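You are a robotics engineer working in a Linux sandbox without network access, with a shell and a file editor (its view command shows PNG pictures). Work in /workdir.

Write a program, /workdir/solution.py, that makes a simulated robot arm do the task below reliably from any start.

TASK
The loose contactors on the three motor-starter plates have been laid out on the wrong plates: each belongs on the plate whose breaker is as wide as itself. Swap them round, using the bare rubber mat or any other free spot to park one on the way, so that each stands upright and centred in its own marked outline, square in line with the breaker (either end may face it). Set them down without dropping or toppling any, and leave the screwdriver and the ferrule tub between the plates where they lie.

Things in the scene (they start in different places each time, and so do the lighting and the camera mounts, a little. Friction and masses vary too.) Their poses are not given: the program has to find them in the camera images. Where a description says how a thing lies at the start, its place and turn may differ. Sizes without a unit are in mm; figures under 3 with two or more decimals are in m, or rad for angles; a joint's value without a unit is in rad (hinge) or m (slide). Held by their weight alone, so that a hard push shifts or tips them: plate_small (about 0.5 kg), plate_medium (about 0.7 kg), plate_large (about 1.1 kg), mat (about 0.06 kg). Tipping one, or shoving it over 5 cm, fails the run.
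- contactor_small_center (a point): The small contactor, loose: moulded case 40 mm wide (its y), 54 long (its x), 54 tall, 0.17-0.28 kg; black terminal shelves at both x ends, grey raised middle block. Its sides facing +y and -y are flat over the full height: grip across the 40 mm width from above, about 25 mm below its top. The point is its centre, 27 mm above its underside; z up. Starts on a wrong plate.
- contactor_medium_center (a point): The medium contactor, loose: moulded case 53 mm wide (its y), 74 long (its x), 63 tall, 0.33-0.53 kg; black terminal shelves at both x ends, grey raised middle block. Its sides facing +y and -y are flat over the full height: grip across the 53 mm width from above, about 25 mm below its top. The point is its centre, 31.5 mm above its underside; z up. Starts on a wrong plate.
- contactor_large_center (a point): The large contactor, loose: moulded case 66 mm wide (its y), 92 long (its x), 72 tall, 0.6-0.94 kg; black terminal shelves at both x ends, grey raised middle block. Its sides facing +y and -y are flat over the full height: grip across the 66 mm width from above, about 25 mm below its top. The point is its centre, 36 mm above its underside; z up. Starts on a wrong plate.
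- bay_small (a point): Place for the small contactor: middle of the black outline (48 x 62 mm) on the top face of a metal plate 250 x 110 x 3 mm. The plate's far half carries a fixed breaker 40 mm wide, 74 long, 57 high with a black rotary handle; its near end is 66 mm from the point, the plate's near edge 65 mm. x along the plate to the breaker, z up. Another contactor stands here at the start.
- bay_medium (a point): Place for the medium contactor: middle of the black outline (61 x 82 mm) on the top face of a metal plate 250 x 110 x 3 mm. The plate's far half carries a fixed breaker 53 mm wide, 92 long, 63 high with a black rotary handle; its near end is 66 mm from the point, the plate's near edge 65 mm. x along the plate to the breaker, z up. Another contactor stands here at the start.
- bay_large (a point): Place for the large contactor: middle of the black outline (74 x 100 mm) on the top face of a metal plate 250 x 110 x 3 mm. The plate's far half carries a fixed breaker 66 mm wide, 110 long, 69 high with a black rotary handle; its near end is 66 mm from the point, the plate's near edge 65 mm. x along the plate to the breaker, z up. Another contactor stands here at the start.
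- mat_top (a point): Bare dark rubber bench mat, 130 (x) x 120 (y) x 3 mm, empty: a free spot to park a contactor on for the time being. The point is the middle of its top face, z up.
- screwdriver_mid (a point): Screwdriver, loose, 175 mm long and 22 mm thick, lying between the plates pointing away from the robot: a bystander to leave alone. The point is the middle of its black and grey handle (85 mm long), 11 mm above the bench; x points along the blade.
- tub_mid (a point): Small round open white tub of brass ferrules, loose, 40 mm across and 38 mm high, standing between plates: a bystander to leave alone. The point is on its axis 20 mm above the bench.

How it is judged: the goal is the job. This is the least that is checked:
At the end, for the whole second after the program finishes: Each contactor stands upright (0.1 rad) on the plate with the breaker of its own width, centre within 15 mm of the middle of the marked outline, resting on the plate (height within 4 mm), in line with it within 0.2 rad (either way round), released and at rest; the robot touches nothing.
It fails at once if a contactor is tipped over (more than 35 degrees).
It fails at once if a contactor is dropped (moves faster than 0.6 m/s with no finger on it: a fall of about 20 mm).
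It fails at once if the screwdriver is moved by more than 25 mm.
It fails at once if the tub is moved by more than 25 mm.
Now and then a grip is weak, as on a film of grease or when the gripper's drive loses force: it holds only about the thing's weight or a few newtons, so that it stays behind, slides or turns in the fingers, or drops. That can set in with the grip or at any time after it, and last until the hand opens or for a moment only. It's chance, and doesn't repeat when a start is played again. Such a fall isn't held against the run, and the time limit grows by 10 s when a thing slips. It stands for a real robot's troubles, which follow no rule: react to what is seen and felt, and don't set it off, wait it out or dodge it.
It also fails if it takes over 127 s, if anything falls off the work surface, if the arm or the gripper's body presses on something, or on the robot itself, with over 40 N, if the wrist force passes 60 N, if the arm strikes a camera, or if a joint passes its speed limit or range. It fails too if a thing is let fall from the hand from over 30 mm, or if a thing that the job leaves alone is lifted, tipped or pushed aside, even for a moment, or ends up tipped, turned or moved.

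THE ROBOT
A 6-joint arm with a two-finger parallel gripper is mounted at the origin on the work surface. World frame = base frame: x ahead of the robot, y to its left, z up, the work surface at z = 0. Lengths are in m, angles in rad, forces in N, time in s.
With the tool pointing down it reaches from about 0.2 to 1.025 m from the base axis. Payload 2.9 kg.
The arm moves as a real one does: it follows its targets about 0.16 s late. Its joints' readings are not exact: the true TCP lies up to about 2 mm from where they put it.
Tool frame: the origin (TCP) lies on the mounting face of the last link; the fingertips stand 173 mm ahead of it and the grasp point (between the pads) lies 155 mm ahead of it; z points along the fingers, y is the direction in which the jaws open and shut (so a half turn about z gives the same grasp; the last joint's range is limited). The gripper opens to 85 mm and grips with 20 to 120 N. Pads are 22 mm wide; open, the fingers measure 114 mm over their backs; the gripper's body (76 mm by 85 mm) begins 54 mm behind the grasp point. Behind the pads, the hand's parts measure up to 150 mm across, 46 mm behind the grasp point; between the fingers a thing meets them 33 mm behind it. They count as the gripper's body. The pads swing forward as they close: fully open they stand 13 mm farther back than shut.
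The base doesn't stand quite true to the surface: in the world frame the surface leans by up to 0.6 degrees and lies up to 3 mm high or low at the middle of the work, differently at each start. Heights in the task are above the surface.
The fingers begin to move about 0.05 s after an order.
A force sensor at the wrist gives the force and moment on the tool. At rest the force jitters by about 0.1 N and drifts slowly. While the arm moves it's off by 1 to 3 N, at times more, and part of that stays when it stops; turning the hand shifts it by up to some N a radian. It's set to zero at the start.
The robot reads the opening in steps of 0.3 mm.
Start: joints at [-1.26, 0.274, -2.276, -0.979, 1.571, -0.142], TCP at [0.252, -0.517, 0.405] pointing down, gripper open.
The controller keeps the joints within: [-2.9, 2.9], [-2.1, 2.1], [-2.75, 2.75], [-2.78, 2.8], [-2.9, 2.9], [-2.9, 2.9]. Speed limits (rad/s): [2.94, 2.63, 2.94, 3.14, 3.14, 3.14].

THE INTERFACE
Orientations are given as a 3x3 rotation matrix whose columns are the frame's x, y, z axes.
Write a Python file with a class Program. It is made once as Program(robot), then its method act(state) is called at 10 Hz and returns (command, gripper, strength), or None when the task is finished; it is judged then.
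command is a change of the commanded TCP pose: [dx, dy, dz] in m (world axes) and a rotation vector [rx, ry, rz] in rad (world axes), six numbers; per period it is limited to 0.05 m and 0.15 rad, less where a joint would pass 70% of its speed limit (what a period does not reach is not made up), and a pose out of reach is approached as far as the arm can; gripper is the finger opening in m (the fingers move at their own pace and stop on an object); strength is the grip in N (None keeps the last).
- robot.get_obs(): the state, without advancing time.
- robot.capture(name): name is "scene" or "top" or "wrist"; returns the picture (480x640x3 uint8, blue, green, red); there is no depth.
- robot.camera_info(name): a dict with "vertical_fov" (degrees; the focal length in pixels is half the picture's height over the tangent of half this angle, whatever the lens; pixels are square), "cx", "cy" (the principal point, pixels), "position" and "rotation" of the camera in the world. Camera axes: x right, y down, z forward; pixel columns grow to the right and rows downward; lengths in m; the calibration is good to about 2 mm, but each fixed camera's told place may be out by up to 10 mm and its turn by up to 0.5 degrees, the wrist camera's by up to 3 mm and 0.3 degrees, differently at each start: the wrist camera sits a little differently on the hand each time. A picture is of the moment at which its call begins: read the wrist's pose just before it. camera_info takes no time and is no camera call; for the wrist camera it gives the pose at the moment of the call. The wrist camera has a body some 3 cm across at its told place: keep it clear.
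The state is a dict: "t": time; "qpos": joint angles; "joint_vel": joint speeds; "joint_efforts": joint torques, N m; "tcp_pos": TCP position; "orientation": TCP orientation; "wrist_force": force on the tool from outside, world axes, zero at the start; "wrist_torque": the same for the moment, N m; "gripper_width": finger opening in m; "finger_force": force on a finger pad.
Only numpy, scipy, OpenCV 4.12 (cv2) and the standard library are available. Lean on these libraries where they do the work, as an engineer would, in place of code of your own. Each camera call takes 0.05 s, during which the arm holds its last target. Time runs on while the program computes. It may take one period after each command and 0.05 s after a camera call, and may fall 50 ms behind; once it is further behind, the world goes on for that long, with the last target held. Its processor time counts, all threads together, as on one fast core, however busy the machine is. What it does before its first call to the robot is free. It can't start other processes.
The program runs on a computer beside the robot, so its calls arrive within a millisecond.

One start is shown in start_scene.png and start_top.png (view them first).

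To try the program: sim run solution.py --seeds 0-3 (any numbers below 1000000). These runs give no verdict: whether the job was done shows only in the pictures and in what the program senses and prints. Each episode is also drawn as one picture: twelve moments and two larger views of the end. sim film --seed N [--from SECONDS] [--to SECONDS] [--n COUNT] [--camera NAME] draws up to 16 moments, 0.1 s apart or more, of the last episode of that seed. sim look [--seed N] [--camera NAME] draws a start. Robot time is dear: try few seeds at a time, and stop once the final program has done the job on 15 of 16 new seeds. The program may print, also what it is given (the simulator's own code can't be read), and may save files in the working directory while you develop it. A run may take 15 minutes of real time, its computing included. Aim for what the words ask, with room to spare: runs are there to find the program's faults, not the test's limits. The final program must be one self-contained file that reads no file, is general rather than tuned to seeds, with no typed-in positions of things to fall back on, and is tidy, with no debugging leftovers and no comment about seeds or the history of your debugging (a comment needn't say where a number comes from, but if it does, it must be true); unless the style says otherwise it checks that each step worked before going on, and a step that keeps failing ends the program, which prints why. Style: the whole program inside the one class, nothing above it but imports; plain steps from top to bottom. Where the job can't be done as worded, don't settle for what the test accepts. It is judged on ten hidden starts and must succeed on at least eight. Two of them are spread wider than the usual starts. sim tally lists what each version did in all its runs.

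View /workdir/start_scene.png

View /workdir/start_top.png

```bash
cd /workdir; ls -la; sim --help; sim run --help; sim look --help; sim film --help; nproc; python3 -c "import cv2,scipy,numpy;print(cv2.__version__,scipy.__version__,numpy.__version__)"
```

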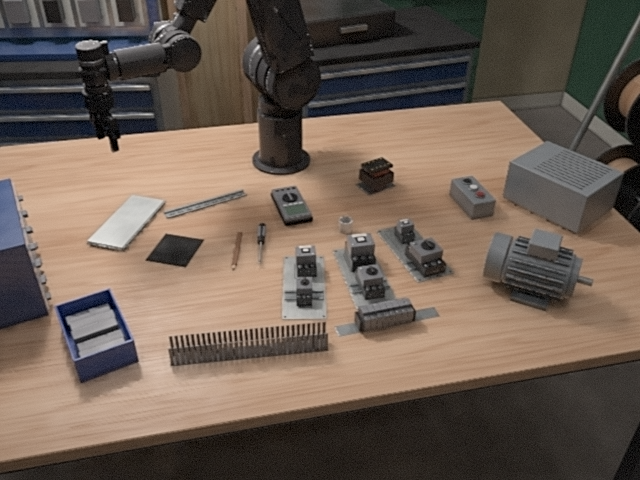

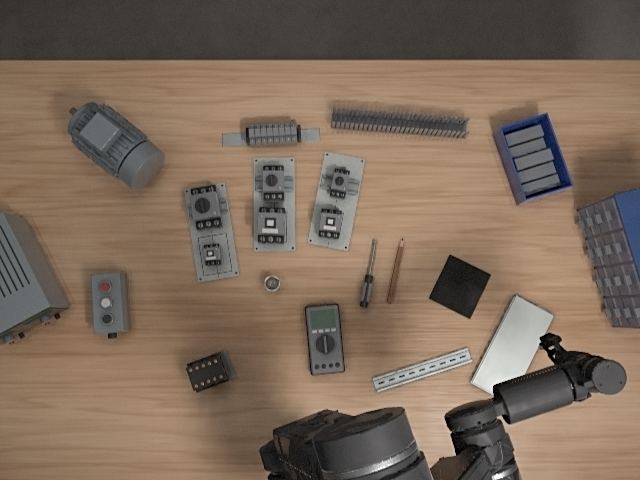

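```text
total 868
drwxr-xr-x  3 agent agent   4096 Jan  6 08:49 .
drwxr-xr-x 23 root  root    4096 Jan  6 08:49 ..
drwxr-xr-x  2 agent agent   4096 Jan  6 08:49 pics
-rw-r--r--  1 agent agent 467112 Jan  1  1970 start_scene.png
-rw-r--r--  1 agent agent 404849 Jan  1  1970 start_top.png
usage: sim [-h] {run,look,film,tally} ...

positional arguments:
  {run,look,film,tally}

options:
  -h, --help            show this help message and exit
usage: sim run [-h] [--seeds SEEDS] [--film] program

positional arguments:
  program

options:
  -h, --help     show this help message and exit
  --seeds SEEDS
  --film
usage: sim look [-h] [--seed SEED] [--camera CAMERA]

options:
  -h, --help       show this help message and exit
  --seed SEED
  --camera CAMERA
usage: sim film [-h] [--seed SEED] [--from START] [--to STOP] [--n N]
                [--camera CAMERA]

options:
  -h, --help       show this help message and exit
  --seed SEED
  --from START
  --to STOP
  --n N
  --camera CAMERA
4
4.12.0 1.16.1 2.3.5
```

```bash
cd /workdir; for s in 1 2 3 4 5 6; do sim look --seed $s --camera top; done; sim look --seed 1 --camera wrist; sim look --seed 1; ls pics; sim tally
```

```text
picture: /workdir/pics/look_1.png
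picture: /workdir/pics/look_2.png
picture: /workdir/pics/look_3.png
picture: /workdir/pics/look_4.png
picture: /workdir/pics/look_5.png
picture: /workdir/pics/look_6.png
picture: /workdir/pics/look_7.png
picture: /workdir/pics/look_8.png
look_1.png
look_2.png
look_3.png
look_4.png
look_5.png
look_6.png
look_7.png
look_8.png
no runs yet
```

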